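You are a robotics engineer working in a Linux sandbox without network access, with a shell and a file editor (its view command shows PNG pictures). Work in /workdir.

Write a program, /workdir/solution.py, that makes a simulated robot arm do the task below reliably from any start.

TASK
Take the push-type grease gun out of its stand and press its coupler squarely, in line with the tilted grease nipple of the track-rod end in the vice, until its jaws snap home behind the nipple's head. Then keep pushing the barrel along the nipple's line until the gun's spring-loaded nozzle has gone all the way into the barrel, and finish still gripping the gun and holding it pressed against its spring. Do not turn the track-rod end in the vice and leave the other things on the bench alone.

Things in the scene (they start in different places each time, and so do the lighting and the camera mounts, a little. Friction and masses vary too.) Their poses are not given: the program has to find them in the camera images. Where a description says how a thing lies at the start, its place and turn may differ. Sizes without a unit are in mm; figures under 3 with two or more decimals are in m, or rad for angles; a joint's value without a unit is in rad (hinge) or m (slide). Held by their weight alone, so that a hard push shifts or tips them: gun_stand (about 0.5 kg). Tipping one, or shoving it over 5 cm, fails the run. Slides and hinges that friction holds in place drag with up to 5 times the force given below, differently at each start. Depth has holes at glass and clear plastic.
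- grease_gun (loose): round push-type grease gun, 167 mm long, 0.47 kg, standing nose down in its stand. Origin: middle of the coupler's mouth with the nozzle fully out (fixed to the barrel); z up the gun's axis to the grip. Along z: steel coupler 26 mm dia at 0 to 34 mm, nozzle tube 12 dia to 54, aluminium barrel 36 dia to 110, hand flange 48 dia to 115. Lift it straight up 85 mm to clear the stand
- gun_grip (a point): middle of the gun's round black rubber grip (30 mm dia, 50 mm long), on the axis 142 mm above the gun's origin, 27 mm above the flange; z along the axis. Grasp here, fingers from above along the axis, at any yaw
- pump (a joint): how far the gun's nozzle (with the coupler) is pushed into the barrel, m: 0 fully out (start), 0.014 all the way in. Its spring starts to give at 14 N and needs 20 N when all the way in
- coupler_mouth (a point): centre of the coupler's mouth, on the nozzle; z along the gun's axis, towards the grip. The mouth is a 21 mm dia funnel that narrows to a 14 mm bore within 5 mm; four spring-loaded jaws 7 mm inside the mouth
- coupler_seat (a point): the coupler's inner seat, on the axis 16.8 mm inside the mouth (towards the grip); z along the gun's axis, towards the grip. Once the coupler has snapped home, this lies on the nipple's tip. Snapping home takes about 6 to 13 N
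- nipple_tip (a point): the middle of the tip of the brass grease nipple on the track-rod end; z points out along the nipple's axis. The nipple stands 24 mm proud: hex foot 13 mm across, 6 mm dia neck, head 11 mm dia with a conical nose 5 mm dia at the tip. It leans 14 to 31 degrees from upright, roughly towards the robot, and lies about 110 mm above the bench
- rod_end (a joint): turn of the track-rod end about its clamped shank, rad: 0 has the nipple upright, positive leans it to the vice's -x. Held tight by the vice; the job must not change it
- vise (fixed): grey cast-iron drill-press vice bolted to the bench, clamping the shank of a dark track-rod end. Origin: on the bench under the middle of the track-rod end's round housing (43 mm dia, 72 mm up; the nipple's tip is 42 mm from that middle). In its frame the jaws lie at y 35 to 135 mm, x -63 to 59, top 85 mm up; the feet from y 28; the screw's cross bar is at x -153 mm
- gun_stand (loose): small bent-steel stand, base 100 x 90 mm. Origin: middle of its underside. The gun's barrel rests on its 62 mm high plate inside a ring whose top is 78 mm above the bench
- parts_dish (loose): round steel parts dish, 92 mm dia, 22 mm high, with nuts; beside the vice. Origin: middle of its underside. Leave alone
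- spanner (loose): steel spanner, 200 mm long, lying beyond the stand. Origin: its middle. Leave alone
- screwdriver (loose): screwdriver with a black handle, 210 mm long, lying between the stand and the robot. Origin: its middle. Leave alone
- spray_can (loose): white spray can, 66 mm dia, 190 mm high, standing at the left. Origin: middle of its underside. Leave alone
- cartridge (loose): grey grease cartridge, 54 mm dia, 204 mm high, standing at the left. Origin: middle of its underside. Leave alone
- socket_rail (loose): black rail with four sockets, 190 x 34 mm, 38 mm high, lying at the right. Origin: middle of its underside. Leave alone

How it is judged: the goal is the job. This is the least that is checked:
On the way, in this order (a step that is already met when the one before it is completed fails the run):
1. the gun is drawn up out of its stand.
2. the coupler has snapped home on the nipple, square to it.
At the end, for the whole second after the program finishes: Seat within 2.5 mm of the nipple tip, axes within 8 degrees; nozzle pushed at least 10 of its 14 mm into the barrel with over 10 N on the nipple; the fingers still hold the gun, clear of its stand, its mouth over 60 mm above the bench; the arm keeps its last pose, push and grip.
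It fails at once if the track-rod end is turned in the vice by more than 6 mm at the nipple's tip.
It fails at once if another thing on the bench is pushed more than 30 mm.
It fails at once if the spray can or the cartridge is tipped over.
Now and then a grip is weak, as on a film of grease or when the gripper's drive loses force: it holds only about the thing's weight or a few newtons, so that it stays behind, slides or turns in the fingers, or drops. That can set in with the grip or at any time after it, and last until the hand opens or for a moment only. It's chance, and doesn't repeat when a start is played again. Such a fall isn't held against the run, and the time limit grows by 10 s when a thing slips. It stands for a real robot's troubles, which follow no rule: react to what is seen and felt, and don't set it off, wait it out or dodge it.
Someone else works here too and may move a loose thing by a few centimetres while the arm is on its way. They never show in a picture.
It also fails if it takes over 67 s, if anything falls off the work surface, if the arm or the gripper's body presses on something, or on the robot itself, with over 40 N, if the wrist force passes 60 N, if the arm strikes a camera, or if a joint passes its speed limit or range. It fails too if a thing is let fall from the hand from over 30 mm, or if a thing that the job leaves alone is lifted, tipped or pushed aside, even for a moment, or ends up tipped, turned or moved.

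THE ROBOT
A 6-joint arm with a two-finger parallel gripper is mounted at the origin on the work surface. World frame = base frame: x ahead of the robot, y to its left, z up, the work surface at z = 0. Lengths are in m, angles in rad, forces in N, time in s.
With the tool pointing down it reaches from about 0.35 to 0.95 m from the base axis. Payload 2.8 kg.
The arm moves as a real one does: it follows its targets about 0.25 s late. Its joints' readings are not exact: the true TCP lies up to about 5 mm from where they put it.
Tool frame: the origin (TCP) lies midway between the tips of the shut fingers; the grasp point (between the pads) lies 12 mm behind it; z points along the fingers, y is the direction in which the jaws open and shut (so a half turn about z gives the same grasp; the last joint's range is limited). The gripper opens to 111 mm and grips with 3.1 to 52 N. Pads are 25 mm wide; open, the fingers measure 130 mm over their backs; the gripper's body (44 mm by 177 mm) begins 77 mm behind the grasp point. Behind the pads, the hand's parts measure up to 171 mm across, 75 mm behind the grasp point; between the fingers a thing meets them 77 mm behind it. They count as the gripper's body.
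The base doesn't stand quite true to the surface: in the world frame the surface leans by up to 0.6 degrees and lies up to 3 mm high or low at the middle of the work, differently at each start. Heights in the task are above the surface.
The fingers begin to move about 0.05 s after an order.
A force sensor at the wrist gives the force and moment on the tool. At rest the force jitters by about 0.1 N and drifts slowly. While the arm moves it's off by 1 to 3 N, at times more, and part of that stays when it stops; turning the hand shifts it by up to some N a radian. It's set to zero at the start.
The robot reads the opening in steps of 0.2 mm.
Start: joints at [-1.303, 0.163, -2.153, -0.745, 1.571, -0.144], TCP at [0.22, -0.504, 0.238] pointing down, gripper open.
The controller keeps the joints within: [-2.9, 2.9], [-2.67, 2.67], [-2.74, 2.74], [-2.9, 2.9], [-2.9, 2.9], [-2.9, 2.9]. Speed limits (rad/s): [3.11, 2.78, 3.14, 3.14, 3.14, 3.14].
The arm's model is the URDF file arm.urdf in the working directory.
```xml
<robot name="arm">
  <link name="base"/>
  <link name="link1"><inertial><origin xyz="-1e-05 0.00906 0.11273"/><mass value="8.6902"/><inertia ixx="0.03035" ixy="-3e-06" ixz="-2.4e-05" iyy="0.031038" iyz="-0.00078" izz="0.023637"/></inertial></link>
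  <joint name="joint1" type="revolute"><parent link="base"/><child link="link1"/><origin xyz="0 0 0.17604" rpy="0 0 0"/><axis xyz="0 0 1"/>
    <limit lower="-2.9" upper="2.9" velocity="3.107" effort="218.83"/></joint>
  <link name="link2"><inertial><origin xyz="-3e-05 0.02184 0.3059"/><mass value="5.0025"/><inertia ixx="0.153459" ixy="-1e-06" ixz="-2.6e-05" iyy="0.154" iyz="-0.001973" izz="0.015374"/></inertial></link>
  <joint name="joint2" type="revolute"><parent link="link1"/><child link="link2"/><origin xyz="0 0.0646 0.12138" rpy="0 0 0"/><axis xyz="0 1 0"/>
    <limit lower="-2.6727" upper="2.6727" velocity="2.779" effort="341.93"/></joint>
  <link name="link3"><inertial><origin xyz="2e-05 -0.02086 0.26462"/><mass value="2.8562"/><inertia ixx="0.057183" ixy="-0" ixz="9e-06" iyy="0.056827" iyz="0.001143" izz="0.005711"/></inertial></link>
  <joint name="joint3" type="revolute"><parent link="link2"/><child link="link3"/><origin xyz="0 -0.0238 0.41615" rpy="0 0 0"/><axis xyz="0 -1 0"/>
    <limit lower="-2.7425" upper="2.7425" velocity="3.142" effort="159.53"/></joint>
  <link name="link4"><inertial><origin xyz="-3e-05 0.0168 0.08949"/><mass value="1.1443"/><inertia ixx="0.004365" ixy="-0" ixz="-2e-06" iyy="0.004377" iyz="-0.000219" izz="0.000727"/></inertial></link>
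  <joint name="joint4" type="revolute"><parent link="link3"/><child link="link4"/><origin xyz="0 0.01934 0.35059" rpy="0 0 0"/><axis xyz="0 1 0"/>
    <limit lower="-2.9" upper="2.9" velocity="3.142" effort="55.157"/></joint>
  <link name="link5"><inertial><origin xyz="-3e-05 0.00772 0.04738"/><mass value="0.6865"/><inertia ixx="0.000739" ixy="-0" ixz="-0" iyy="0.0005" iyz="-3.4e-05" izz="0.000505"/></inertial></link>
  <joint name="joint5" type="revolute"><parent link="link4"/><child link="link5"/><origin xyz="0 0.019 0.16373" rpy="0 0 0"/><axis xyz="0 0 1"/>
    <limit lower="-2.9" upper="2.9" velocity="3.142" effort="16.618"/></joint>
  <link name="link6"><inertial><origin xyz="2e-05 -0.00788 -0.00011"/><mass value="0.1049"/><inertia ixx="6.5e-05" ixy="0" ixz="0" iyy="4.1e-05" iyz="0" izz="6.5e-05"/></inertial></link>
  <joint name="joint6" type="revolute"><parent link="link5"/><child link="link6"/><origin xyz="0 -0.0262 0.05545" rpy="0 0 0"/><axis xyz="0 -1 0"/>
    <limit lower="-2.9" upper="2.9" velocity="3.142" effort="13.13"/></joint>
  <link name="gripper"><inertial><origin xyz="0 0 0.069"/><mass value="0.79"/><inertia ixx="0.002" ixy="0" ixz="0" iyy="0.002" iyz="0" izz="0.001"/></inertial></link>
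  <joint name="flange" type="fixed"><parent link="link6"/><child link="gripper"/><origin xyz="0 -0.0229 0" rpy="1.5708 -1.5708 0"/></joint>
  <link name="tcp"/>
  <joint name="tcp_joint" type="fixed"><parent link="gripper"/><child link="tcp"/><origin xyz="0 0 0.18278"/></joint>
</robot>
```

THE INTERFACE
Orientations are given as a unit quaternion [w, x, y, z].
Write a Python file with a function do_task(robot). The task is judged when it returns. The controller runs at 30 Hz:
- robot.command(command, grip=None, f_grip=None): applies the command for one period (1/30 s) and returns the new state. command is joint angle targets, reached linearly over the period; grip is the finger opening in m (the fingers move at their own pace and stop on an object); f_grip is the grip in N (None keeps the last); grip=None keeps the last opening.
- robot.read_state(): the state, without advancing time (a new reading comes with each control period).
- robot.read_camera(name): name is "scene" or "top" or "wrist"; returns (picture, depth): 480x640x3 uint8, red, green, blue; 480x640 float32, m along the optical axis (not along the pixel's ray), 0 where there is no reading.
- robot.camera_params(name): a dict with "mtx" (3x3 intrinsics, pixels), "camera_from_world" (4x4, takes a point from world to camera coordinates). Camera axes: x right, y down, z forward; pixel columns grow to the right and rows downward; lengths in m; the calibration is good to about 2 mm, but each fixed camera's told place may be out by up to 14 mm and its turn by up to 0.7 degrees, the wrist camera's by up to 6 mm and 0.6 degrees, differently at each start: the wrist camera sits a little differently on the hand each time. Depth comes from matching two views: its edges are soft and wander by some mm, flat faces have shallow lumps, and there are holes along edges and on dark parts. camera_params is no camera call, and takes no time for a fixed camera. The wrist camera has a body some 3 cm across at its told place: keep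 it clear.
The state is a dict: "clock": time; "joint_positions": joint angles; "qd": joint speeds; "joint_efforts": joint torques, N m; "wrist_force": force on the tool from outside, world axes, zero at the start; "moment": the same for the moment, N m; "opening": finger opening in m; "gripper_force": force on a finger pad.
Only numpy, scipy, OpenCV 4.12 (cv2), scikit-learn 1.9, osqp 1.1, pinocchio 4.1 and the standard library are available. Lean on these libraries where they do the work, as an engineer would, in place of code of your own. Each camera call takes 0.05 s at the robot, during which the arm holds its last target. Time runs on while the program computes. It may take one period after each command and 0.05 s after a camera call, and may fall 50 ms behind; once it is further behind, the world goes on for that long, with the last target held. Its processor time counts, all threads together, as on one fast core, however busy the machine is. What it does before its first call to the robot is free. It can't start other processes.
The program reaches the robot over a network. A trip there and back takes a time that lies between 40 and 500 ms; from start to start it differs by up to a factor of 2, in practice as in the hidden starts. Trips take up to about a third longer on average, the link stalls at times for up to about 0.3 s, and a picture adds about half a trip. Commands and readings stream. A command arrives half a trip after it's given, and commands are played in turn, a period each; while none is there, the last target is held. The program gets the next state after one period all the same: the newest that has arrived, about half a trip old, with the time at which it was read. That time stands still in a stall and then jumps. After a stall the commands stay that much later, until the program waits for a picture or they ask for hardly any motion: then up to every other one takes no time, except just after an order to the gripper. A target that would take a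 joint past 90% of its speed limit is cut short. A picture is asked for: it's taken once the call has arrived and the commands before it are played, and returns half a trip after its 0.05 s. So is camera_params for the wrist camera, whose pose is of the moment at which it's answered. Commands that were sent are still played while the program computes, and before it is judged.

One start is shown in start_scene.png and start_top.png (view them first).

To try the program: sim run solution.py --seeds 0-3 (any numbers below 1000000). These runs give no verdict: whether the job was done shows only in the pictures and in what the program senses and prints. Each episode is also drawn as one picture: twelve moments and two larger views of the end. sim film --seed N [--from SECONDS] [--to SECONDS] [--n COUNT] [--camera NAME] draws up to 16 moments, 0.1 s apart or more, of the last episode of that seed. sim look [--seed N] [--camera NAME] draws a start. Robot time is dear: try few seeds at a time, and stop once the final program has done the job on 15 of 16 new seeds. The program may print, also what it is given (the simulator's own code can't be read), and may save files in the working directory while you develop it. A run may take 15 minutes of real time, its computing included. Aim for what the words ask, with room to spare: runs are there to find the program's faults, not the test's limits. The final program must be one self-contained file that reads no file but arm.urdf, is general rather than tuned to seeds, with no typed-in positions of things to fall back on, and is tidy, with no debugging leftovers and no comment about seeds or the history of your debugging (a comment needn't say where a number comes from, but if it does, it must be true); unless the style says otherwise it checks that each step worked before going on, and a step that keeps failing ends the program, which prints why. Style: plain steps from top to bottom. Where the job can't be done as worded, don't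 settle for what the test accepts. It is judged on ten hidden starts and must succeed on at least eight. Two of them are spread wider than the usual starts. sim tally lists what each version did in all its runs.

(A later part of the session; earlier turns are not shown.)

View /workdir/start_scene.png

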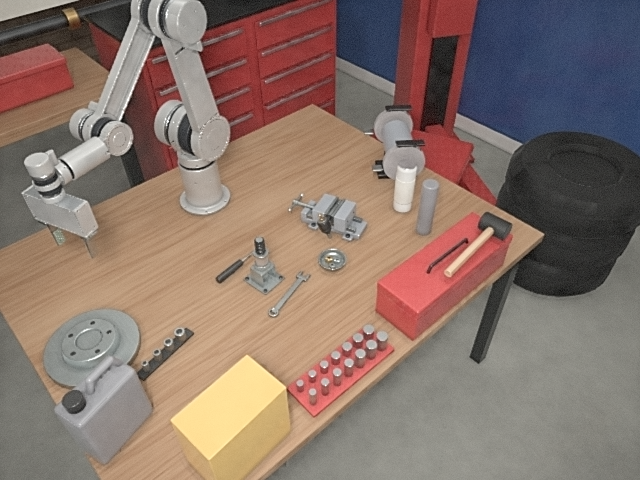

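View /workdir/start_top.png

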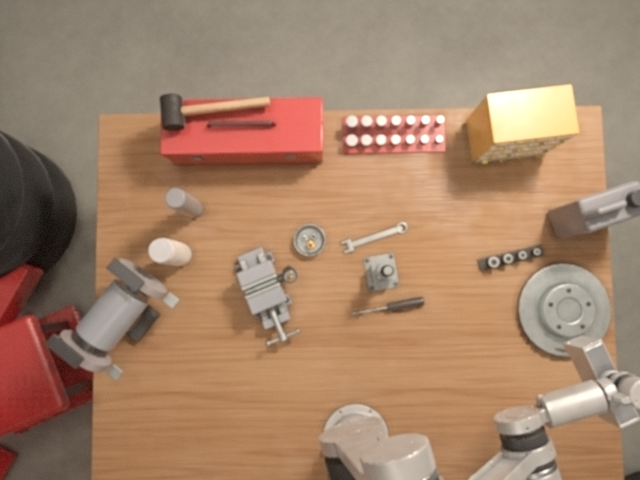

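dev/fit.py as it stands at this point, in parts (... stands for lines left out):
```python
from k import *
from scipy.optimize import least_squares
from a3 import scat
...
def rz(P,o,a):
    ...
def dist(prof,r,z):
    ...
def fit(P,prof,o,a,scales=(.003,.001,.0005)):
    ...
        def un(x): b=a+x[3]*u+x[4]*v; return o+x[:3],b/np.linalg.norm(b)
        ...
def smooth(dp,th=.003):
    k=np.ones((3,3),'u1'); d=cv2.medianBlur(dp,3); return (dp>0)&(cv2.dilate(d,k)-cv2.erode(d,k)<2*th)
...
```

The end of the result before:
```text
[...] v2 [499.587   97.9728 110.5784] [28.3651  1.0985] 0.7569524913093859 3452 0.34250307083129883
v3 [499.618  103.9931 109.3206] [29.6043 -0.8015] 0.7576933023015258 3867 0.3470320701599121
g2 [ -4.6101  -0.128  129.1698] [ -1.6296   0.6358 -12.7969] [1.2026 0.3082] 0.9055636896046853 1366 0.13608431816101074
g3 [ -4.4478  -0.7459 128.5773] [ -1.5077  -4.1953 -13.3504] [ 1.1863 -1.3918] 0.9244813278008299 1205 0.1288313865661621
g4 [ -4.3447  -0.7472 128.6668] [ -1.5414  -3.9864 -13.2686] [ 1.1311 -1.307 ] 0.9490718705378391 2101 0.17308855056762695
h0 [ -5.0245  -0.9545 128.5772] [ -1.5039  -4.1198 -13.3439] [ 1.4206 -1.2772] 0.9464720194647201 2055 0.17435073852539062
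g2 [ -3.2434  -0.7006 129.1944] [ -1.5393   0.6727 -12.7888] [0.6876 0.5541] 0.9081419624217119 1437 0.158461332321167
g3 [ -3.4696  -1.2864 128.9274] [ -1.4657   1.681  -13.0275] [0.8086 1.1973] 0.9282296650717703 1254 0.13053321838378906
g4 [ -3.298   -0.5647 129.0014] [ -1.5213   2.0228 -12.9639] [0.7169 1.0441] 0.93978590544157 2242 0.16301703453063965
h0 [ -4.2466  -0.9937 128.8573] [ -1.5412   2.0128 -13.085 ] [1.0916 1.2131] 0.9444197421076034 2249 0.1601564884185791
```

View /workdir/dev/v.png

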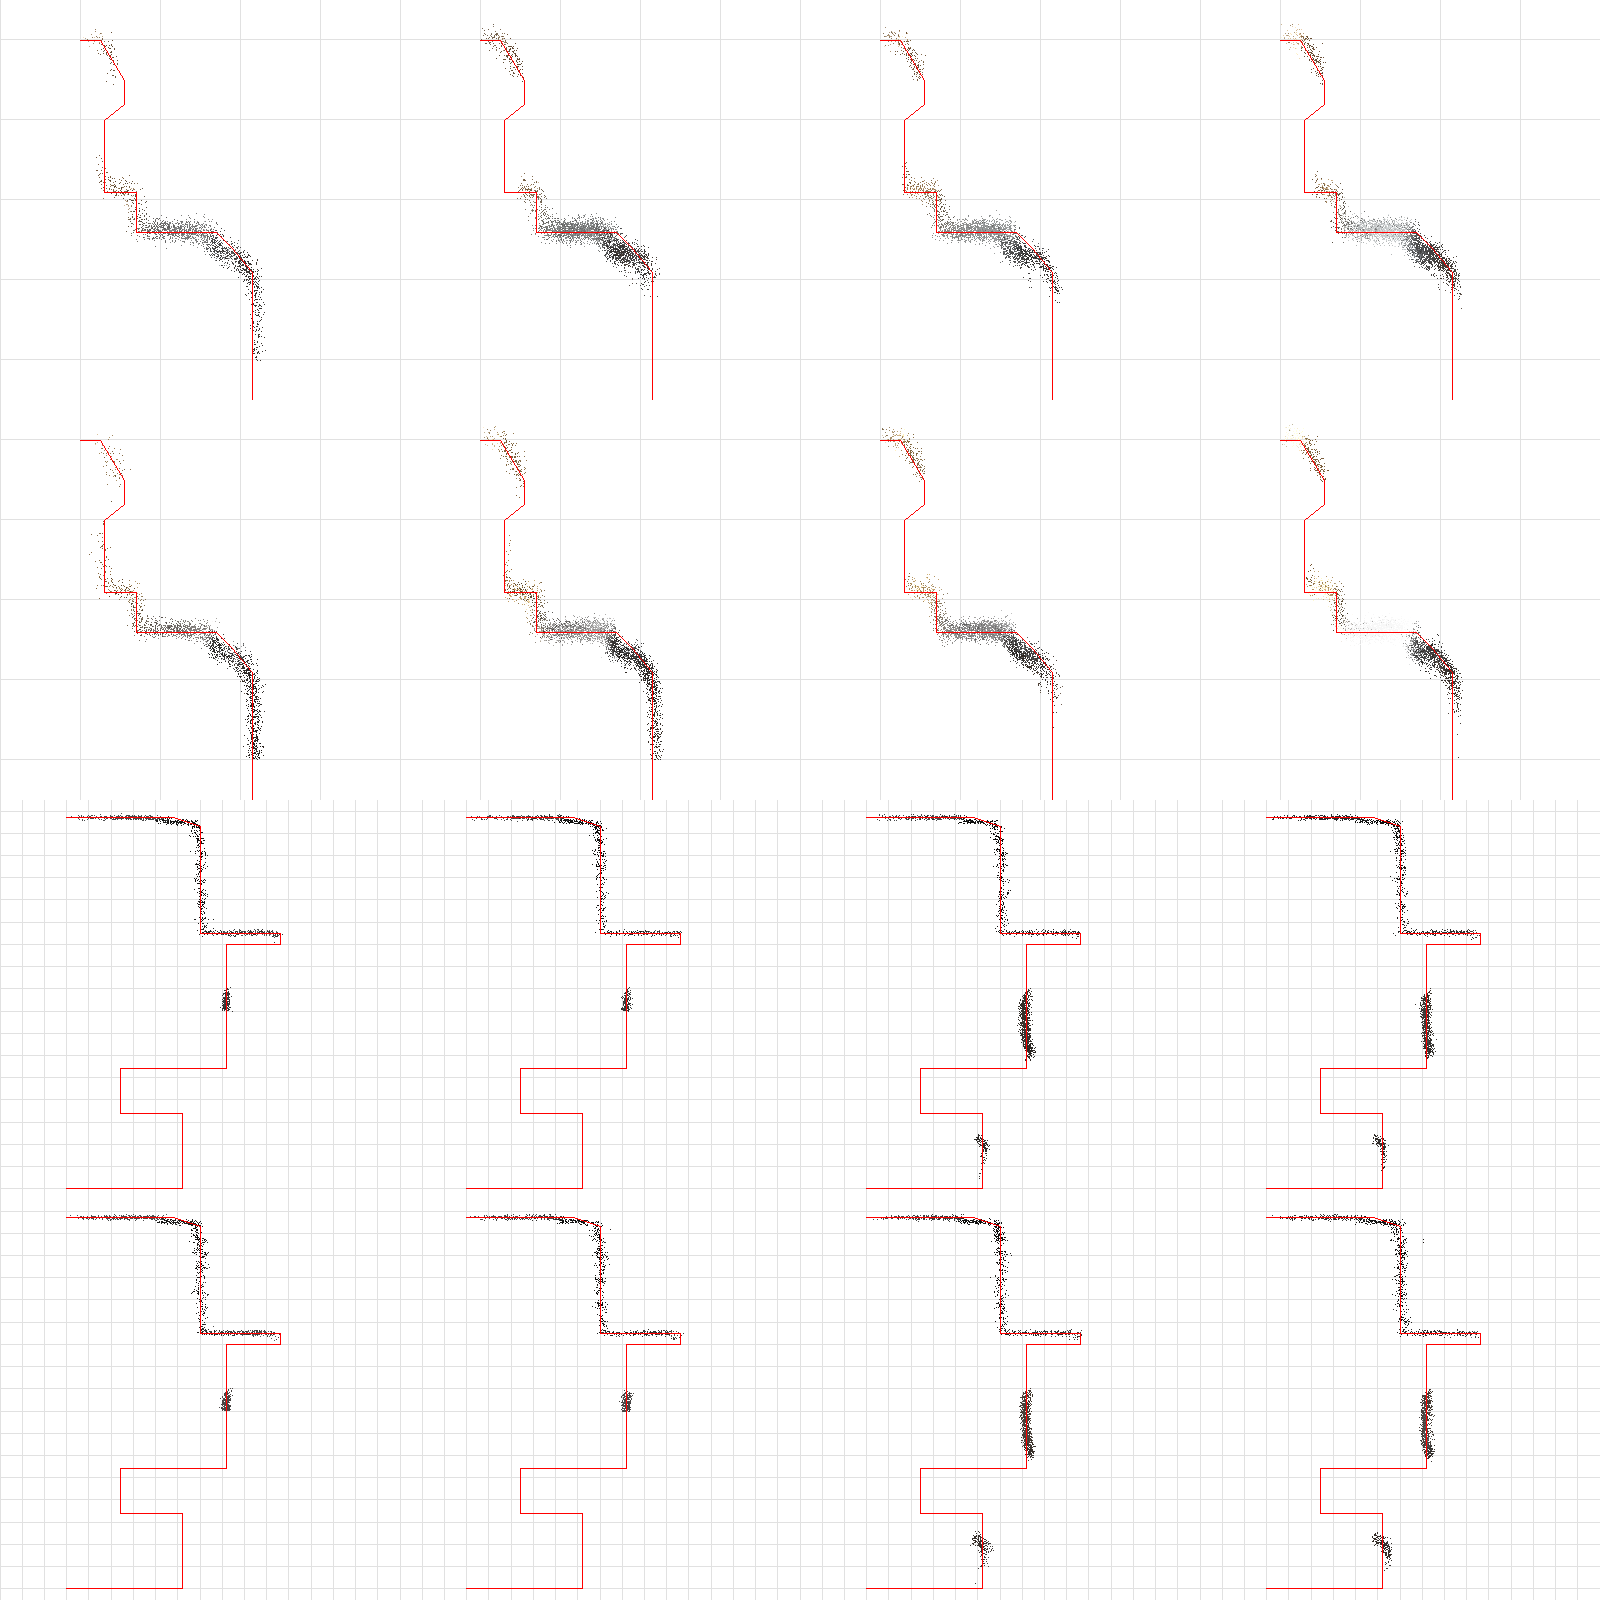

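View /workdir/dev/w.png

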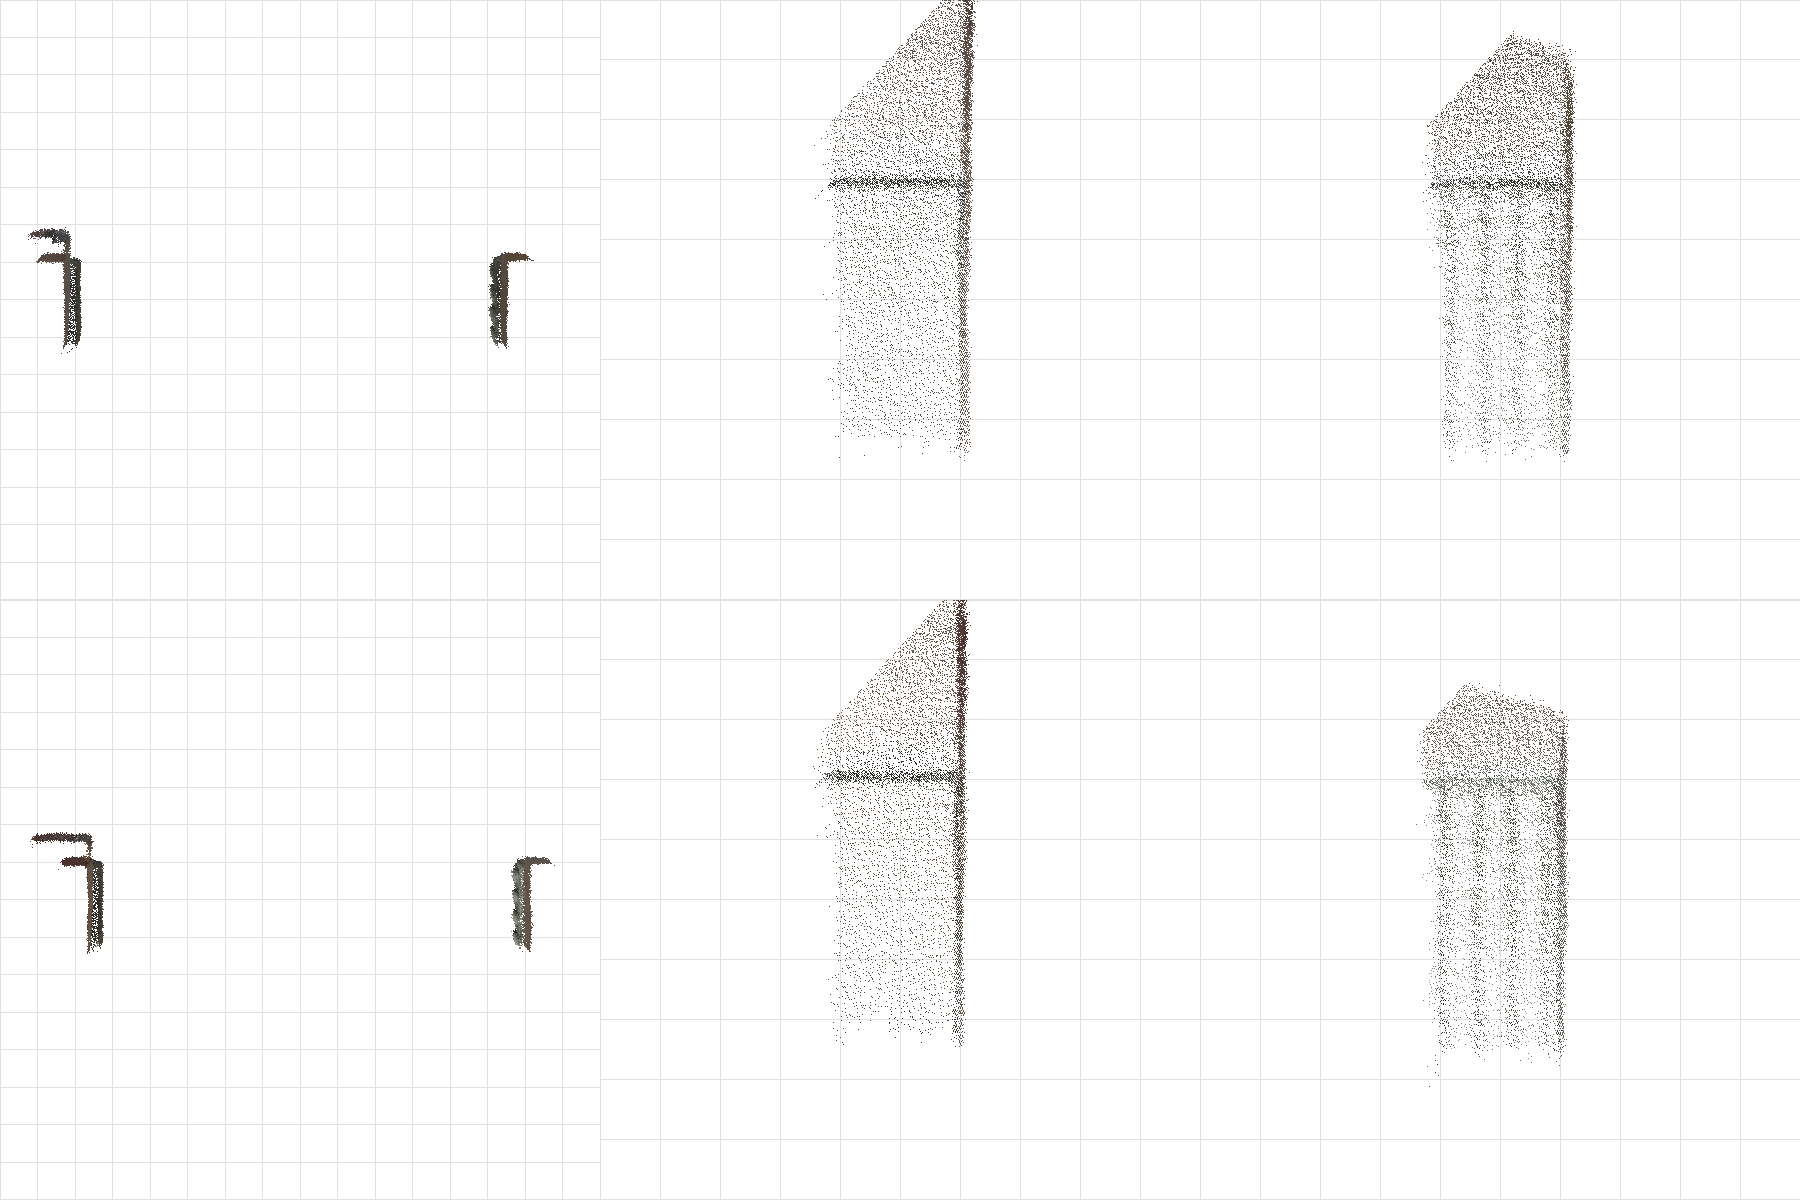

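```bash
cd /workdir/dev; cat > perc.py <<'E'
from scipy.optimize import least_squares
np.set_printoptions(precision=2,suppress=True,linewidth=150)
GUN=np.array([(0,0),(13,0),(13,34),(6,34),(6,54),(18,54),(18,110),(24,110),(24,115),(15,115),(15,164),(13,165),(10.5,165.5),(10,167),(0,167)])/1e3
ROD=np.array([(21.8,-55),(21.8,-30),(19,-27.3),(16.5,-26.3),(15.5,-24),(7,-24),(7,-18.7),(3,-18.7),(3,-10),(5.5,-8),(5.5,-5),(2.5,0),(0,0)])/1e3
E
sed -n '/^def rz/,/^def smooth/p' fit.py >> perc.py; echo "    k=np.ones((3,3),'u1'); d=cv2.medianBlur(dp,3); return (dp>0)&(cv2.dilate(d,k)-cv2.erode(d,k)<2*th)" >> perc.py
(sed '/^if __name__/,$d' coarse.py; cat base.py perc.py; cat <<'E'
Z=np.array([0,0,1.])
def pts(a,key,th):
    im,dp,p,s,q=a.pics[key]; return cloud(dp,p['mtx'],np.linalg.inv(p['camera_from_world']))[smooth(dp,th)]
def fitrod(P,o,n,Y):
    for it in range(2):
        r,z=rz(P,o,n); k=(r<.024)&(z>-.04)&(z<.01)&(((P-o)@Y<.016)); o,n,inl=fit(P[k][::1+k.sum()//2000],ROD,o,n)
    print('rod',o*1e3,np.degrees([np.arccos(n[2]),np.arcsin(n@Y)]),inl,k.sum()); return o,n
def fitgun(P,o,a,zmin=0):
    for it in range(2):
        r,z=rz(P,o,a); k=(r<.03)&(z>zmin)&(z<.18)&((np.abs(P[:,1]-o[1])<.011)|(P[:,2]>.008))
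        k&=np.random.rand(len(k))<np.where(z>.1,.08,1)
        o,a,inl=fit(P[k],GUN,o,a)
    print('gun',o*1e3,np.degrees(a[:2]),inl,k.sum()); return o,a
def tool(P,T): return (P-T[:3,3])@T[:3,:3]
def do_task(robot):
    a=Arm(robot); im,dp,p=a.snap('top','top'); H=height_map(dp,p); tag=int(abs(p['camera_from_world'][0,3])*1e5)
    _,v,yaw=min([match(H,vice_shape,0.18,x) for x in np.radians(np.arange(-180,180,6))],key=lambda a:a[0]); g=match(H,gun_shape,0.06)[1]
    a.pics['coarse']=(v,yaw,g)
    X=np.array([np.cos(yaw),np.sin(yaw),0]); Y=np.cross(Z,X)
    C=np.r_[v,.072]; n=np.cos(.39)*Z-np.sin(.39)*X
    a.movej(pose(np.r_[v,.26],-Z,X)); a.movel(pose(C+n*.13,-n,X),1.); a.snap('v1')
    P=pts(a,'v1',.002); k=(np.linalg.norm(P[:,:2]-v,axis=1)<.05)&(P[:,2]>.06)&(P[:,2]<.125)
    top=np.percentile(P[k,2],99.7); o=P[k&(P[:,2]>top-.003)].mean(0); o,n=fitrod(P,o,n,Y)
    L=tool(P,fk(a.q)); k=(L[:,2]>-.04)&(L[:,2]<-.01)&(np.abs(L[:,0])<.005); dy=(np.median(L[k&(L[:,1]>0),1])+np.median(L[k&(L[:,1]<0),1]))/2; print('dy',dy*1e3)
    a.movel(pose(np.r_[v,.26],-Z,X),.7)
    R=np.r_[g,0]/np.linalg.norm(g)
    a.movej(pose(np.r_[g,.23],-Z,R)); im,dp,p=a.snap('g1')
    P=pts(a,'g1',.002)
    k=(np.linalg.norm(P[:,:2]-g,axis=1)<.07)&(P[:,2]>.15)&(P[:,2]<.19); top=np.percentile(P[k,2],80); k&=P[:,2]>top-.003
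    c=P[k].mean(0); print('grip top',c); c=c-np.cross(-Z,R)*dy
    a.movel(pose(c+Z*.01,-Z,R),.7); a.movel(pose(c-Z*.042,-Z,R),1.); a.settle()
    a.hold(1.3,grip=0,f_grip=50)
    a.movel(pose(c+Z*.09,-Z,R),1.2)
    a.movej(pose(o+n*(.125+.03)-X*.03,-n,X)); a.snap('h0')
    P=pts(a,'h0',.003); T=fk(a.q); o,n=fitrod(P,o,n,Y); m,ax=fitgun(tool(P,T),np.array([0,dy,.125]),-Z)
    G=pose(m,ax,[1,0,0]); Gi=np.linalg.inv(G)
    at=lambda s:pose(o-n*s,n,X)@Gi
    a.movel(at(-.02),.7); a.movel(at(-.004),.6); a.snap('h1'); f0=a.s['wrist_force']; i0=len(a.log); s=-.004
    while s<.04:
        s+=.003/30; a.step(ik(at(s),a.q)); f=a.s['wrist_force']-f0
        if f@n>26 or np.linalg.norm(f-n*(f@n))>15: break
    a.hold(1.5); a.snap('h2');a.snap('hs','scene')
    m,ax=fitgun(tool(pts(a,'h2',.003),fk(a.s['joint_positions'])),m,ax,.054)
    N=pose(o,n,X)
    for q,st in a.log[i0::6]:
        print('%.2f'%st['clock'],tool((fk(q)@G)[:3,3],N)*1e3,tool((fk(st['joint_positions'])@G)[:3,3],N)*1e3,(st['wrist_force']-f0)@N[:3,:3],st['moment']@N[:3,:3],'%.1f'%st['gripper_force'])
    a.pics['log']=a.log
    pickle.dump(a.pics,open('/workdir/dev/e2_%d.pkl'%tag,'wb'))
E
) > e2.py; cd ..; sim run dev/e2.py --seeds 0-1
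```

```text
seed 0: ran (46.83 s, 1.35 s of it while the program computed)
  peaks (forces smoothed over 0.04 s; joint_speed as a share of its limit): {'wrist_N': 46.98, 'joint_speed': 0.72}
  printed:
    top 0.65
    v1 6.25
    rod [496.9  100.71 108.99] [28.75 -0.23] 0.8921319796954315 3152
    dy 2.3965330248218173
    g1 9.975
    grip top [ 0.58 -0.2   0.17]
    h0 19.6667
    rod [497.41 100.83 108.41] [29.21 -0.62] 0.8531725222863136 1907
    gun [ 10.48  -7.81 119.95] [-0.09  0.81] 0.9789337919174549 2326
    h1 24.25
    h2 42.55
    hs 45.125
    gun [-12.11   2.61 123.58] [ 4.25 -0.3 ] 0.9641772920461446 1647
    24.28 [-0.  -0.   3.9] [4.2  2.76 4.63] [-0.04  0.03 -0.03] [0.01 1.   0.  ] 50.0
    24.49 [-0.  -0.   3.3] [4.21 2.75 4.64] [ 0.01 -0.   -0.05] [-0.01  1.    0.01] 50.0
    24.68 [-0.  -0.   2.7] [4.2  2.74 4.63] [-0.05 -0.01 -0.01] [-0.01  0.99  0.02] 50.0
    24.89 [-0.  -0.   2.1] [4.2  2.79 4.52] [-0.21 -0.24  1.34] [-0.08  1.    0.01] 50.0
    25.09 [-0.  -0.   1.5] [4.23 2.93 4.17] [-0.62 -0.89  7.26] [-0.29  1.06  0.  ] 50.0
    25.27 [-0.  -0.   0.9] [4.49 3.   3.98] [-1.15 -1.56 12.5 ] [-0.36  1.26 -0.01] 50.0
    25.48 [-0.  -0.   0.3] [4.65 2.91 3.48] [-1.31 -0.81 13.71] [-0.27  1.28 -0.  ] 50.0
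    25.69 [-0.  -0.  -0.3] [4.51 2.85 2.85] [-1.3  -0.84 14.45] [-0.2   1.21  0.  ] 50.0
    25.88 [-0.  -0.  -0.9] [4.39 2.8  2.3 ] [-1.   -0.5  14.55] [-0.14  1.16  0.01] 50.0
    26.07 [-0.  -0.  -1.5] [4.27 2.75 1.75] [-0.67 -0.42 14.94] [-0.06  1.09  0.  ] 50.0
    26.29 [-0.  -0.  -2.1] [4.15 2.69 1.14] [-0.8  -0.1  14.87] [0.01 1.05 0.01] 50.0
    26.48 [-0.  -0.  -2.7] [4.02 2.64 0.6 ] [-0.48 -0.02 15.23] [0.07 1.   0.02] 50.0
    26.67 [-0.  -0.  -3.3] [3.9  2.58 0.07] [-0.52  0.29 15.42] [0.13 0.94 0.02] 50.0
    26.89 [-0.  -0.  -3.9] [ 3.73  2.52 -0.57] [-0.49  0.44 15.52] [0.2  0.89 0.02] 50.0
    26.92 [-0.  -0.  -4.5] [ 3.72  2.52 -0.64] [-0.41  0.42 15.51] [0.22 0.89 0.01] 50.0
    27.28 [-0.  -0.  -5.1] [ 3.38  2.39 -1.7 ] [-0.07  0.97 15.72] [0.34 0.81 0.02] 50.0
    27.48 [-0.  -0.  -5.7] [ 3.34  2.38 -1.94] [-0.2   1.05 16.09] [0.37 0.81 0.02] 50.0
    27.68 [-0.  -0.  -6.3] [ 3.24  2.34 -2.36] [-0.29  1.04 16.02] [0.41 0.8  0.01] 50.0
    27.88 [-0.  -0.  -6.9] [ 3.05  2.28 -2.91] [-0.08  1.11 16.55] [0.48 0.77 0.03] 50.0
    28.09 [-0.  -0.  -7.5] [ 2.85  2.22 -3.54] [ 0.07  1.62 16.7 ] [0.56 0.75 0.02] 50.0
    28.27 [-0.  -0.  -8.1] [ 2.7   2.18 -4.03] [-0.3   1.67 16.98] [0.63 0.73 0.03] 50.0
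    28.42 [-0.  -0.  -8.7] [ 2.55  2.12 -4.48] [ 0.04  1.82 17.52] [0.68 0.7  0.04] 50.0
    28.69 [-0.  -0.  -9.3] [ 2.29  2.04 -5.27] [ 0.36  2.38 17.48] [0.78 0.65 0.03] 50.0
    28.89 [-0.  -0.  -9.9] [ 2.09  1.97 -5.85] [ 0.35  2.56 17.8 ] [0.86 0.63 0.04] 50.0
    29.08 [ -0.   -0.  -10.5] [ 1.98  1.86 -6.31] [ 0.43  2.64 18.03] [0.85 0.61 0.04] 50.0
    29.29 [ -0.   -0.  -11.1] [ 1.83  1.69 -6.88] [ 0.43  2.32 18.2 ] [0.85 0.59 0.05] 50.0
    29.47 [ -0.   -0.  -11.7] [ 1.7   1.54 -7.39] [ 0.45  2.58 18.37] [0.86 0.57 0.04] 50.0
    29.67 [ -0.   -0.  -12.3] [ 1.55  1.36 -7.97] [ 0.33  2.59 18.29] [0.89 0.56 0.02] 50.0
    29.89 [ -0.   -0.  -12.9] [ 1.26  1.33 -8.64] [ 0.59  2.77 18.68] [0.89 0.5  0.04] 50.0
    30.08 [ -0.   -0.  -13.5] [ 1.08  1.22 -9.19] [ 0.84  2.59 19.07] [0.88 0.46 0.05] 50.0
    30.15 [ -0.   -0.  -14.1] [ 1.03  1.17 -9.39] [ 0.75  2.58 19.4 ] [0.91 0.45 0.04] 50.0
    30.48 [ -0.   -0.  -14.7] [ -1.1   -0.61 -12.24] [-0.11 -0.04 -1.53] [-0.04  1.04  0.01] 50.0
    30.68 [ -0.   -0.  -15.3] [ -2.08  -1.   -13.24] [-0.11 -0.22 -1.12] [-0.03  1.03 -0.01] 50.0
    30.87 [ -0.   -0.  -15.9] [ -3.06  -1.47 -14.34] [-0.64 -0.4  -1.3 ] [-0.09  1.1  -0.  ] 50.0
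    31.08 [ -0.   -0.  -16.5] [ -0.82  -0.25 -14.26] [-0.12 -0.22 -1.48] [-0.04  1.03  0.  ] 50.0
    31.28 [ -0.   -0.  -17.1] [ -0.35  -0.06 -14.71] [-0.36  0.17 -1.65] [-0.04  1.03  0.  ] 50.0
    31.49 [ -0.   -0.  -17.7] [ -0.12  -0.03 -15.26] [-0.25 -0.2  -1.33] [-0.04  1.04  0.01] 50.0
    31.68 [ -0.   -0.  -18.3] [ -0.01  -0.04 -15.81] [-0.21  0.02 -1.43] [-0.04  1.03 -0.  ] 50.0
    31.88 [ -0.   -0.  -18.9] [  0.04  -0.08 -16.38] [-0.23 -0.02 -1.31] [-0.04  1.03  0.  ] 50.0
    32.08 [ -0.   -0.  -19.5] [  0.08  -0.13 -17.  ] [-0.14  0.01 -1.4 ] [-0.04  1.03  0.01] 50.0
    32.29 [ -0.   -0.  -20.1] [  0.12  -0.18 -17.63] [-0.12 -0.05 -1.64] [-0.03  1.03  0.01] 50.0
    32.48 [ -0.   -0.  -20.7] [  0.18  -0.24 -18.19] [-0.16  0.16 -1.19] [-0.03  1.04  0.  ] 50.0
    32.68 [ -0.   -0.  -21.3] [  0.24  -0.26 -18.76] [-0.25 -0.23 -0.15] [-0.06  1.07  0.01] 50.0
    32.89 [ -0.   -0.  -21.9] [  0.53   0.09 -19.01] [-0.68 -1.11  6.35] [-0.32  1.19 -0.  ] 50.0
    33.08 [ -0.   -0.  -22.5] [  0.95   0.24 -19.15] [-1.51 -1.64 13.23] [-0.59  1.4  -0.  ] 50.0
    33.28 [ -0.   -0.  -23.1] [  1.11   0.33 -19.59] [-1.74 -1.31 14.15] [-0.58  1.46 -0.01] 50.0
    33.48 [ -0.   -0.  -23.7] [  1.07   0.44 -20.16] [-1.61 -1.21 14.4 ] [-0.53  1.4   0.01] 50.0
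    33.68 [ -0.   -0.  -24.3] [  1.13   0.53 -20.73] [-1.56 -1.38 14.56] [-0.52  1.44  0.  ] 50.0
    33.88 [ -0.   -0.  -24.9] [  1.13   0.52 -21.3 ] [-1.52 -1.6  14.83] [-0.54  1.44 -0.02] 50.0
    34.09 [ -0.   -0.  -25.5] [  1.14   0.53 -21.92] [-1.67 -1.63 15.2 ] [-0.57  1.46 -0.01] 50.0
    34.27 [ -0.   -0.  -26.1] [  1.15   0.53 -22.46] [-1.76 -1.69 15.28] [-0.57  1.47 -0.  ] 50.0
    34.48 [ -0.   -0.  -26.7] [  1.15   0.53 -23.05] [-1.76 -1.58 15.54] [-0.59  1.5  -0.02] 50.0
    34.69 [ -0.   -0.  -27.3] [  1.17   0.56 -23.67] [-1.78 -1.68 16.07] [-0.58  1.5  -0.01] 50.0
    34.89 [ -0.   -0.  -27.9] [  1.18   0.57 -24.26] [-2.   -1.4  16.28] [-0.61  1.51 -0.02] 50.0
    35.08 [ -0.   -0.  -28.5] [  1.19   0.55 -24.82] [-1.72 -1.81 16.09] [-0.6   1.53 -0.02] 50.0
    35.29 [ -0.   -0.  -29.1] [  1.2    0.59 -25.42] [-2.23 -1.86 16.84] [-0.62  1.55  0.  ] 50.0
    35.48 [ -0.   -0.  -29.7] [  1.22   0.59 -25.98] [-2.16 -2.05 16.84] [-0.61  1.56 -0.  ] 50.0
    35.69 [ -0.   -0.  -30.3] [  1.23   0.59 -26.59] [-2.13 -1.85 16.9 ] [-0.65  1.58  0.01] 50.0
    35.89 [ -0.   -0.  -30.9] [  1.22   0.6  -27.17] [-2.3  -2.1  17.49] [-0.66  1.61 -0.  ] 50.0
    36.09 [ -0.   -0.  -31.5] [  1.23   0.62 -27.75] [-2.3  -1.89 17.73] [-0.65  1.61 -0.01] 50.0
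    36.28 [ -0.   -0.  -32.1] [  1.24   0.61 -28.31] [-2.39 -2.05 17.82] [-0.67  1.63 -0.02] 50.0
    36.47 [ -0.   -0.  -32.7] [  1.24   0.62 -28.85] [-2.52 -2.01 18.08] [-0.68  1.65 -0.02] 50.0
    36.69 [ -0.   -0.  -33.3] [  1.24   0.64 -29.5 ] [-2.74 -1.83 18.16] [-0.69  1.67  0.  ] 50.0
    36.88 [ -0.   -0.  -33.9] [  1.27   0.64 -30.06] [-2.69 -1.97 18.75] [-0.7   1.69 -0.01] 50.0
    37.08 [ -0.   -0.  -34.5] [  1.28   0.65 -30.64] [-2.61 -2.23 18.88] [-0.71  1.7  -0.01] 50.0
    37.27 [ -0.   -0.  -35.1] [  1.26   0.64 -31.21] [-2.54 -2.25 19.13] [-0.72  1.72 -0.01] 50.0
    37.48 [ -0.   -0.  -35.7] [  1.27   0.65 -31.79] [-2.71 -2.4  19.17] [-0.75  1.73 -0.01] 50.0
    37.69 [ -0.   -0.  -36.3] [  1.28   0.66 -32.43] [-2.72 -2.47 19.64] [-0.77  1.77 -0.01] 50.0
    37.88 [ -0.   -0.  -36.9] [  1.28   0.66 -32.99] [-2.9  -2.57 20.19] [-0.76  1.77 -0.02] 50.0
    38.09 [ -0.   -0.  -37.5] [  1.6    0.79 -33.31] [-3.26 -3.01 25.15] [-0.99  1.89  0.  ] 50.0
    38.29 [ -0.   -0.  -37.6] [  2.1    1.   -33.39] [-4.03 -3.78 31.11] [-1.29  2.04 -0.03] 50.1
    38.48 [ -0.   -0.  -37.6] [  2.59   1.19 -33.46] [-4.63 -4.4  37.34] [-1.48  2.25 -0.02] 50.1
    38.69 [ -0.   -0.  -37.6] [  3.1    1.39 -33.54] [-5.33 -5.62 44.07] [-1.87  2.42 -0.02] 50.1
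    38.88 [ -0.   -0.  -37.6] [  3.7    1.67 -33.6 ] [-4.99 -5.66 48.63] [-1.85  2.23  0.01] 50.1
    39.09 [ -0.   -0.  -37.6] [  3.92   1.87 -33.65] [-4.97 -4.65 49.  ] [-1.59  2.24 -0.01] 50.1
    39.29 [ -0.   -0.  -37.6] [  3.95   1.89 -33.65] [-5.01 -4.83 49.15] [-1.62  2.25 -0.02] 50.1
    39.49 [ -0.   -0.  -37.6] [  3.93   1.9  -33.65] [-4.98 -4.81 49.21] [-1.62  2.25 -0.  ] 50.1
    39.69 [ -0.   -0.  -37.6] [  3.94   1.88 -33.65] [-5.   -4.82 49.17] [-1.63  2.26 -0.  ] 50.1
    39.88 [ -0.   -0.  -37.6] [  3.95   1.89 -33.64] [-5.04 -4.76 49.22] [-1.63  2.24 -0.02] 50.1
    40.08 [ -0.   -0.  -37.6] [  3.94   1.9  -33.65] [-5.08 -4.84 49.33] [-1.63  2.25 -0.02] 50.1
    40.29 [ -0.   -0.  -37.6] [  3.94   1.89 -33.65] [-5.1  -4.73 49.24] [-1.63  2.24 -0.  ] 50.1
    40.48 [ -0.   -0.  -37.6] [  3.94   1.89 -33.65] [-4.97 -4.86 49.3 ] [-1.63  2.25  0.  ] 50.1
    40.69 [ -0.   -0.  -37.6] [  3.93   1.89 -33.65] [-4.99 -4.8  49.29] [-1.62  2.25 -0.01] 50.1
    40.88 [ -0.   -0.  -37.6] [  3.95   1.9  -33.65] [-5.   -4.72 49.28] [-1.62  2.25 -0.02] 50.1
    41.07 [ -0.   -0.  -37.6] [  3.95   1.89 -33.65] [-4.95 -4.8  49.23] [-1.63  2.26 -0.01] 50.1
    41.28 [ -0.   -0.  -37.6] [  3.95   1.88 -33.65] [-5.   -4.79 49.17] [-1.61  2.25 -0.02] 50.1
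    41.48 [ -0.   -0.  -37.6] [  3.95   1.9  -33.65] [-5.02 -4.62 49.24] [-1.62  2.25 -0.01] 50.1
    42.61 [ -0.   -0.  -37.6] [  3.95   1.89 -33.64] [-5.05 -4.8  49.31] [-1.63  2.24 -0.01] 50.1
    42.82 [ -0.   -0.  -37.6] [  3.93   1.9  -33.64] [-5.01 -4.72 49.13] [-1.63  2.25 -0.01] 50.1
    43.01 [ -0.   -0.  -37.6] [  3.95   1.89 -33.64] [-5.11 -4.79 49.3 ] [-1.63  2.25 -0.01] 50.1
    43.22 [ -0.   -0.  -37.6] [  3.95   1.9  -33.64] [-4.98 -4.82 49.27] [-1.63  2.26 -0.  ] 50.1
    43.41 [ -0.   -0.  -37.6] [  3.94   1.9  -33.65] [-5.14 -4.71 49.2 ] [-1.63  2.24 -0.01] 50.1
    43.61 [ -0.   -0.  -37.6] [  3.95   1.89 -33.65] [-5.03 -4.85 49.3 ] [-1.62  2.25 -0.02] 50.1
    43.81 [ -0.   -0.  -37.6] [  3.95   1.9  -33.64] [-5.02 -4.86 49.27] [-1.62  2.25  0.  ] 50.1
    44.02 [ -0.   -0.  -37.6] [  3.94   1.9  -33.65] [-5.02 -4.86 49.28] [-1.63  2.26 -0.02] 50.1
    44.22 [ -0.   -0.  -37.6] [  3.93   1.9  -33.65] [-5.02 -4.76 49.17] [-1.63  2.25 -0.01] 50.1
    44.40 [ -0.   -0.  -37.6] [  3.95   1.9  -33.64] [-5.04 -4.74 49.21] [-1.63  2.25 -0.01] 50.1
seed 1: ran (42.18 s, 1.18 s of it while the program computed)
  peaks (forces smoothed over 0.04 s; joint_speed as a share of its limit): {'wrist_N': 34.52, 'joint_speed': 0.46}
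  printed:
    top 0.625
    v1 5.2833
    rod [ 500.43 -192.39  110.7 ] [13.52 -0.07] 0.8740409207161125 3127
    dy -3.7027259871514584
    g1 9.1333
    grip top [0.55 0.17 0.17]
    h0 17.3083
    rod [ 499.9  -192.83  110.73] [14.1  -0.57] 0.8710900473933649 2109
    gun [ -4.94  -4.12 124.02] [ 1.25 -0.04] 0.9704301075268817 2232
    h1 20.4917
    h2 38.0
    hs 40.55
    gun [ -8.58  -6.26 123.69] [2.75 0.83] 0.9651984774333877 1839
    20.52 [-0.   0.   3.9] [0.11 0.05 4.01] [ 0.01 -0.01 -0.  ] [-0.    0.48  0.04] 50.0
    20.73 [-0.   0.   3.3] [0.11 0.05 4.  ] [-0.1  -0.08  0.03] [-0.01  0.48  0.03] 50.0
    20.93 [-0.   0.   2.7] [0.1  0.06 3.99] [-0.03 -0.14  0.07] [-0.    0.48  0.06] 50.0
    21.13 [-0.   0.   2.1] [ 0.06 -0.01  3.72] [-0.02  0.15 -0.03] [0.   0.48 0.04] 50.0
    21.32 [-0.   0.   1.5] [-0.02 -0.12  3.21] [ 0.04  0.04 -0.05] [-0.01  0.48  0.04] 50.0
    21.52 [-0.   0.   0.9] [-0.01 -0.1   2.64] [-0.13  0.24  0.13] [0.02 0.49 0.05] 50.0
    21.72 [-0.   0.   0.3] [0.34 0.27 2.  ] [0.12 0.01 0.41] [-0.    0.48  0.05] 50.0
    21.92 [-0.   0.  -0.3] [0.26 0.19 1.42] [-0.03  0.23  0.32] [-0.01  0.48  0.05] 50.0
    22.11 [-0.   0.  -0.9] [0.17 0.11 0.87] [0.28 0.25 0.01] [-0.01  0.47  0.05] 50.0
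    22.32 [-0.   0.  -1.5] [ 0.08 -0.01  0.25] [0.13 0.12 0.05] [0.   0.48 0.04] 50.0
    22.52 [-0.   0.  -2.1] [-0.02 -0.1  -0.33] [0.05 0.06 0.34] [0.   0.48 0.04] 50.0
    22.72 [-0.   0.  -2.7] [ 0.03  0.06 -0.97] [0.07 0.03 0.27] [-0.    0.48  0.06] 50.0
    22.93 [-0.   0.  -3.3] [ 0.09  0.14 -1.63] [0.43 0.23 0.28] [-0.    0.48  0.05] 50.0
    23.10 [-0.   0.  -3.9] [ 0.    0.03 -2.11] [0.07 0.57 0.05] [0.   0.49 0.06] 50.0
    23.32 [-0.   0.  -4.5] [-0.1  -0.08 -2.76] [0.07 0.4  0.34] [-0.    0.48  0.05] 50.0
    23.52 [-0.   0.  -5.1] [-0.19 -0.18 -3.31] [0.33 0.15 0.08] [-0.    0.48  0.05] 50.0
    23.73 [-0.   0.  -5.7] [-0.21 -0.2  -3.93] [-0.19  0.34  0.08] [0.   0.49 0.05] 50.0
    23.92 [-0.   0.  -6.3] [ 0.17  0.21 -4.62] [0.1  0.01 0.15] [0.   0.49 0.05] 50.0
    24.12 [-0.   0.  -6.9] [ 0.09  0.11 -5.18] [0.09 0.16 0.02] [0.01 0.49 0.05] 50.0
    24.32 [-0.   0.  -7.5] [ 0.   -0.   -5.77] [0.17 0.01 0.21] [0.   0.49 0.04] 50.0
    24.52 [-0.   0.  -8.1] [-0.08 -0.1  -6.34] [ 0.25  0.21 -0.18] [0.   0.48 0.06] 50.0
    24.72 [-0.   0.  -8.7] [-0.18 -0.2  -6.89] [0.26 0.4  0.02] [0.01 0.48 0.05] 50.0
    24.93 [-0.   0.  -9.3] [ 0.19  0.18 -7.61] [0.24 0.15 0.06] [-0.01  0.47  0.05] 50.0
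    25.12 [-0.   0.  -9.9] [ 0.25  0.09 -8.11] [ 0.37 -0.28  0.52] [-0.1   0.48  0.04] 50.0
    25.32 [ -0.    0.  -10.5] [ 0.24 -0.15 -8.59] [0.39 0.26 2.46] [0.03 0.47 0.05] 50.0
    25.52 [ -0.    0.  -11.1] [ 0.33 -0.42 -8.97] [0.1  1.09 5.35] [0.3  0.49 0.04] 50.0
    25.73 [ -0.    0.  -11.7] [ 0.34 -0.67 -9.41] [0.18 1.09 8.07] [0.33 0.47 0.06] 50.0
    25.93 [ -0.    0.  -12.3] [  0.23  -0.81 -10.  ] [0.38 0.51 9.4 ] [0.06 0.47 0.05] 50.0
    26.12 [ -0.    0.  -12.9] [  0.49  -0.61 -10.62] [-0.12 -0.74 10.13] [-0.24  0.51  0.04] 50.0
    26.33 [ -0.    0.  -13.5] [  0.08   0.1  -11.81] [ 0.66 -0.31  6.75] [-0.14  0.39  0.04] 50.0
    26.52 [ -0.    0.  -14.1] [ -0.78   1.13 -13.41] [ 0.33 -0.51 -0.15] [-0.16  0.33  0.04] 50.0
    26.73 [ -0.    0.  -14.7] [ -0.5    0.73 -13.61] [ 0.27  0.39 -0.52] [0.08 0.4  0.04] 50.0
    26.93 [ -0.    0.  -15.3] [ -0.3    0.31 -13.86] [ 0.53 -0.13 -1.72] [-0.08  0.41  0.05] 50.0
    27.12 [ -0.    0.  -15.9] [ -0.9    1.08 -15.18] [ 0.56 -1.46 -9.3 ] [-0.43  0.37  0.04] 50.0
    27.32 [ -0.    0.  -16.5] [ -0.53   0.48 -15.26] [ 0.49 -1.23 -9.8 ] [-0.38  0.44  0.03] 50.0
    27.52 [ -0.    0.  -17.1] [ -0.32   0.01 -15.5 ] [ 0.28 -0.33 -9.4 ] [-0.08  0.45  0.05] 50.0
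    27.73 [ -0.    0.  -17.7] [  0.06  -0.32 -15.79] [ 0.28  0.66 -7.57] [0.16 0.47 0.06] 50.0
    27.93 [ -0.    0.  -18.3] [  0.45  -0.29 -16.16] [-0.04  0.65 -2.46] [0.14 0.53 0.04] 50.0
    28.12 [ -0.    0.  -18.9] [  0.59  -0.66 -16.5 ] [0.19 1.43 2.38] [0.4  0.54 0.06] 50.0
    28.32 [ -0.    0.  -19.5] [  0.84  -1.19 -16.67] [-0.24  2.62  9.28] [0.84 0.6  0.06] 50.0
    28.52 [ -0.    0.  -20.1] [  1.15  -1.77 -16.83] [-0.73  4.36 15.49] [1.38 0.73 0.07] 50.1
    28.72 [ -0.    0.  -20.7] [  1.26  -2.09 -17.16] [-1.03  5.01 15.52] [1.55 0.78 0.08] 50.1
    28.93 [ -0.    0.  -21.3] [  1.02  -2.01 -17.87] [-0.66  4.28 15.78] [1.28 0.66 0.06] 50.1
    29.12 [ -0.    0.  -21.9] [  0.95  -2.09 -18.44] [-0.22  4.84 15.79] [1.42 0.59 0.07] 50.1
    29.32 [ -0.    0.  -22.5] [  1.4   -1.94 -18.96] [-1.08  3.64 16.21] [1.09 0.77 0.06] 50.1
    29.52 [ -0.    0.  -23.1] [  1.43  -1.95 -19.57] [-1.03  3.85 16.42] [1.12 0.76 0.06] 50.1
    29.73 [ -0.    0.  -23.7] [  1.46  -1.96 -20.17] [-0.91  4.03 16.81] [1.15 0.78 0.07] 50.1
    29.93 [ -0.    0.  -24.3] [  1.48  -1.97 -20.73] [-1.08  3.78 17.15] [1.16 0.79 0.05] 50.1
    30.12 [ -0.    0.  -24.9] [  1.52  -1.99 -21.31] [-1.15  4.12 17.38] [1.2  0.8  0.07] 50.1
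    30.32 [ -0.    0.  -25.5] [  1.54  -2.   -21.86] [-1.08  4.29 17.5 ] [1.23 0.81 0.07] 50.1
    30.52 [ -0.    0.  -26.1] [  1.57  -2.02 -22.47] [-1.12  4.3  17.71] [1.25 0.82 0.06] 50.1
    30.73 [ -0.    0.  -26.7] [  1.58  -2.01 -23.09] [-1.23  4.66 18.01] [1.29 0.83 0.07] 50.1
    30.93 [ -0.    0.  -27.3] [  1.62  -2.04 -23.63] [-1.09  4.35 18.13] [1.32 0.83 0.08] 50.1
    31.12 [ -0.    0.  -27.9] [  1.65  -2.05 -24.21] [-1.23  4.4  18.37] [1.34 0.84 0.06] 50.1
    31.32 [ -0.    0.  -28.5] [  1.67  -2.07 -24.77] [-1.35  4.7  18.85] [1.36 0.86 0.06] 50.1
    31.52 [ -0.    0.  -29.1] [  1.71  -2.08 -25.37] [-1.38  4.76 18.86] [1.39 0.86 0.07] 50.1
    31.73 [ -0.    0.  -29.7] [  1.73  -2.08 -25.96] [-1.75  4.78 19.6 ] [1.4  0.89 0.06] 50.1
    31.93 [ -0.    0.  -30.3] [  1.74  -2.11 -26.54] [-1.74  4.89 19.39] [1.44 0.9  0.08] 50.1
    32.12 [ -0.    0.  -30.9] [  1.79  -2.12 -27.11] [-1.68  4.92 19.73] [1.46 0.89 0.07] 50.1
    32.33 [ -0.    0.  -31.5] [  1.79  -2.12 -27.71] [-1.8   5.2  20.18] [1.49 0.9  0.07] 50.1
    32.52 [ -0.    0.  -32.1] [  1.82  -2.14 -28.28] [-1.7   5.23 20.45] [1.52 0.92 0.07] 50.1
    32.71 [ -0.    0.  -32.7] [  1.86  -2.16 -28.81] [-1.95  5.32 20.75] [1.53 0.92 0.06] 50.1
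    32.92 [ -0.    0.  -33.3] [  1.87  -2.16 -29.42] [-1.7   5.36 21.15] [1.56 0.94 0.07] 50.1
    33.12 [ -0.    0.  -33.9] [  1.91  -2.18 -30.02] [-2.14  5.58 21.25] [1.6  0.96 0.07] 50.1
    33.33 [ -0.    0.  -34.5] [  1.92  -2.2  -30.6 ] [-1.93  5.45 21.77] [1.62 0.97 0.07] 50.1
    33.52 [ -0.    0.  -35.1] [  2.11  -2.42 -31.01] [-2.43  6.58 24.24] [1.81 1.03 0.06] 50.1
    33.73 [ -0.    0.  -35.4] [  2.52  -2.99 -31.08] [-2.53  7.07 28.13] [2.05 1.11 0.08] 50.1
    33.92 [ -0.    0.  -35.4] [  2.96  -3.42 -31.2 ] [-3.43  9.68 33.77] [2.84 1.31 0.09] 50.3
    34.12 [ -0.    0.  -35.4] [  3.3   -3.84 -31.36] [-3.12  8.79 35.43] [2.64 1.31 0.08] 50.3
    34.33 [ -0.    0.  -35.4] [  3.5   -4.06 -31.4 ] [-2.38 10.26 37.06] [3.05 1.05 0.07] 50.3
    34.52 [ -0.    0.  -35.4] [  3.52  -4.1  -31.39] [-2.41 10.44 37.18] [3.11 1.05 0.09] 50.3
    34.73 [ -0.    0.  -35.4] [  3.52  -4.1  -31.39] [-2.41 10.46 37.26] [3.12 1.06 0.08] 50.3
    34.91 [ -0.    0.  -35.4] [  3.52  -4.1  -31.39] [-2.43 10.53 37.31] [3.13 1.06 0.09] 50.3
    35.12 [ -0.    0.  -35.4] [  3.54  -4.09 -31.39] [-2.44 10.41 37.27] [3.13 1.07 0.09] 50.3
    35.32 [ -0.    0.  -35.4] [  3.54  -4.11 -31.38] [-2.42 10.5  37.2 ] [3.11 1.07 0.1 ] 50.3
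    35.52 [ -0.    0.  -35.4] [  3.53  -4.09 -31.39] [-2.35 10.49 37.29] [3.11 1.06 0.09] 50.3
    35.73 [ -0.    0.  -35.4] [  3.53  -4.11 -31.38] [-2.45 10.53 37.26] [3.12 1.07 0.08] 50.3
    35.92 [ -0.    0.  -35.4] [  3.53  -4.1  -31.39] [-2.45 10.53 37.28] [3.12 1.06 0.09] 50.3
    36.12 [ -0.    0.  -35.4] [  3.53  -4.11 -31.38] [-2.44 10.49 37.34] [3.12 1.06 0.08] 50.3
    36.32 [ -0.    0.  -35.4] [  3.54  -4.1  -31.39] [-2.46 10.48 37.23] [3.12 1.06 0.08] 50.3
    36.52 [ -0.    0.  -35.4] [  3.53  -4.1  -31.38] [-2.44 10.5  37.2 ] [3.12 1.06 0.08] 50.3
    36.72 [ -0.    0.  -35.4] [  3.53  -4.1  -31.39] [-2.52 10.48 37.23] [3.13 1.06 0.08] 50.3
    36.92 [ -0.    0.  -35.4] [  3.53  -4.1  -31.39] [-2.53 10.49 37.31] [3.12 1.07 0.09] 50.3
    37.12 [ -0.    0.  -35.4] [  3.53  -4.09 -31.39] [-2.48 10.55 37.32] [3.12 1.06 0.09] 50.3
    38.18 [ -0.    0.  -35.4] [  3.54  -4.11 -31.38] [-2.36 10.49 37.24] [3.12 1.07 0.09] 50.3
    38.39 [ -0.    0.  -35.4] [  3.53  -4.08 -31.4 ] [-2.4  10.45 37.38] [3.13 1.07 0.09] 50.3
    38.58 [ -0.    0.  -35.4] [  3.53  -4.1  -31.39] [-2.5  10.49 37.24] [3.12 1.07 0.07] 50.3
    38.80 [ -0.    0.  -35.4] [  3.53  -4.1  -31.39] [-2.34 10.41 37.35] [3.12 1.07 0.09] 50.3
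    39.00 [ -0.    0.  -35.4] [  3.52  -4.1  -31.39] [-2.31 10.51 37.36] [3.12 1.06 0.08] 50.3
    39.20 [ -0.    0.  -35.4] [  3.54  -4.1  -31.39] [-2.49 10.52 37.34] [3.12 1.05 0.08] 50.3
    39.39 [ -0.    0.  -35.4] [  3.53  -4.1  -31.38] [-2.38 10.5  37.31] [3.12 1.07 0.09] 50.3
    39.60 [ -0.    0.  -35.4] [  3.54  -4.1  -31.38] [-2.46 10.39 37.36] [3.12 1.05 0.09] 50.3
    39.81 [ -0.    0.  -35.4] [  3.52  -4.1  -31.4 ] [-2.36 10.49 37.37] [3.12 1.06 0.08] 50.3
    40.00 [ -0.    0.  -35.4] [  3.53  -4.1  -31.39] [-2.4  10.56 37.28] [3.13 1.06 0.08] 50.3
seed 0 drawn, picture: /workdir/pics/film_16_0.png
seed 1 drawn, picture: /workdir/pics/film_16_1.png
2 run
```

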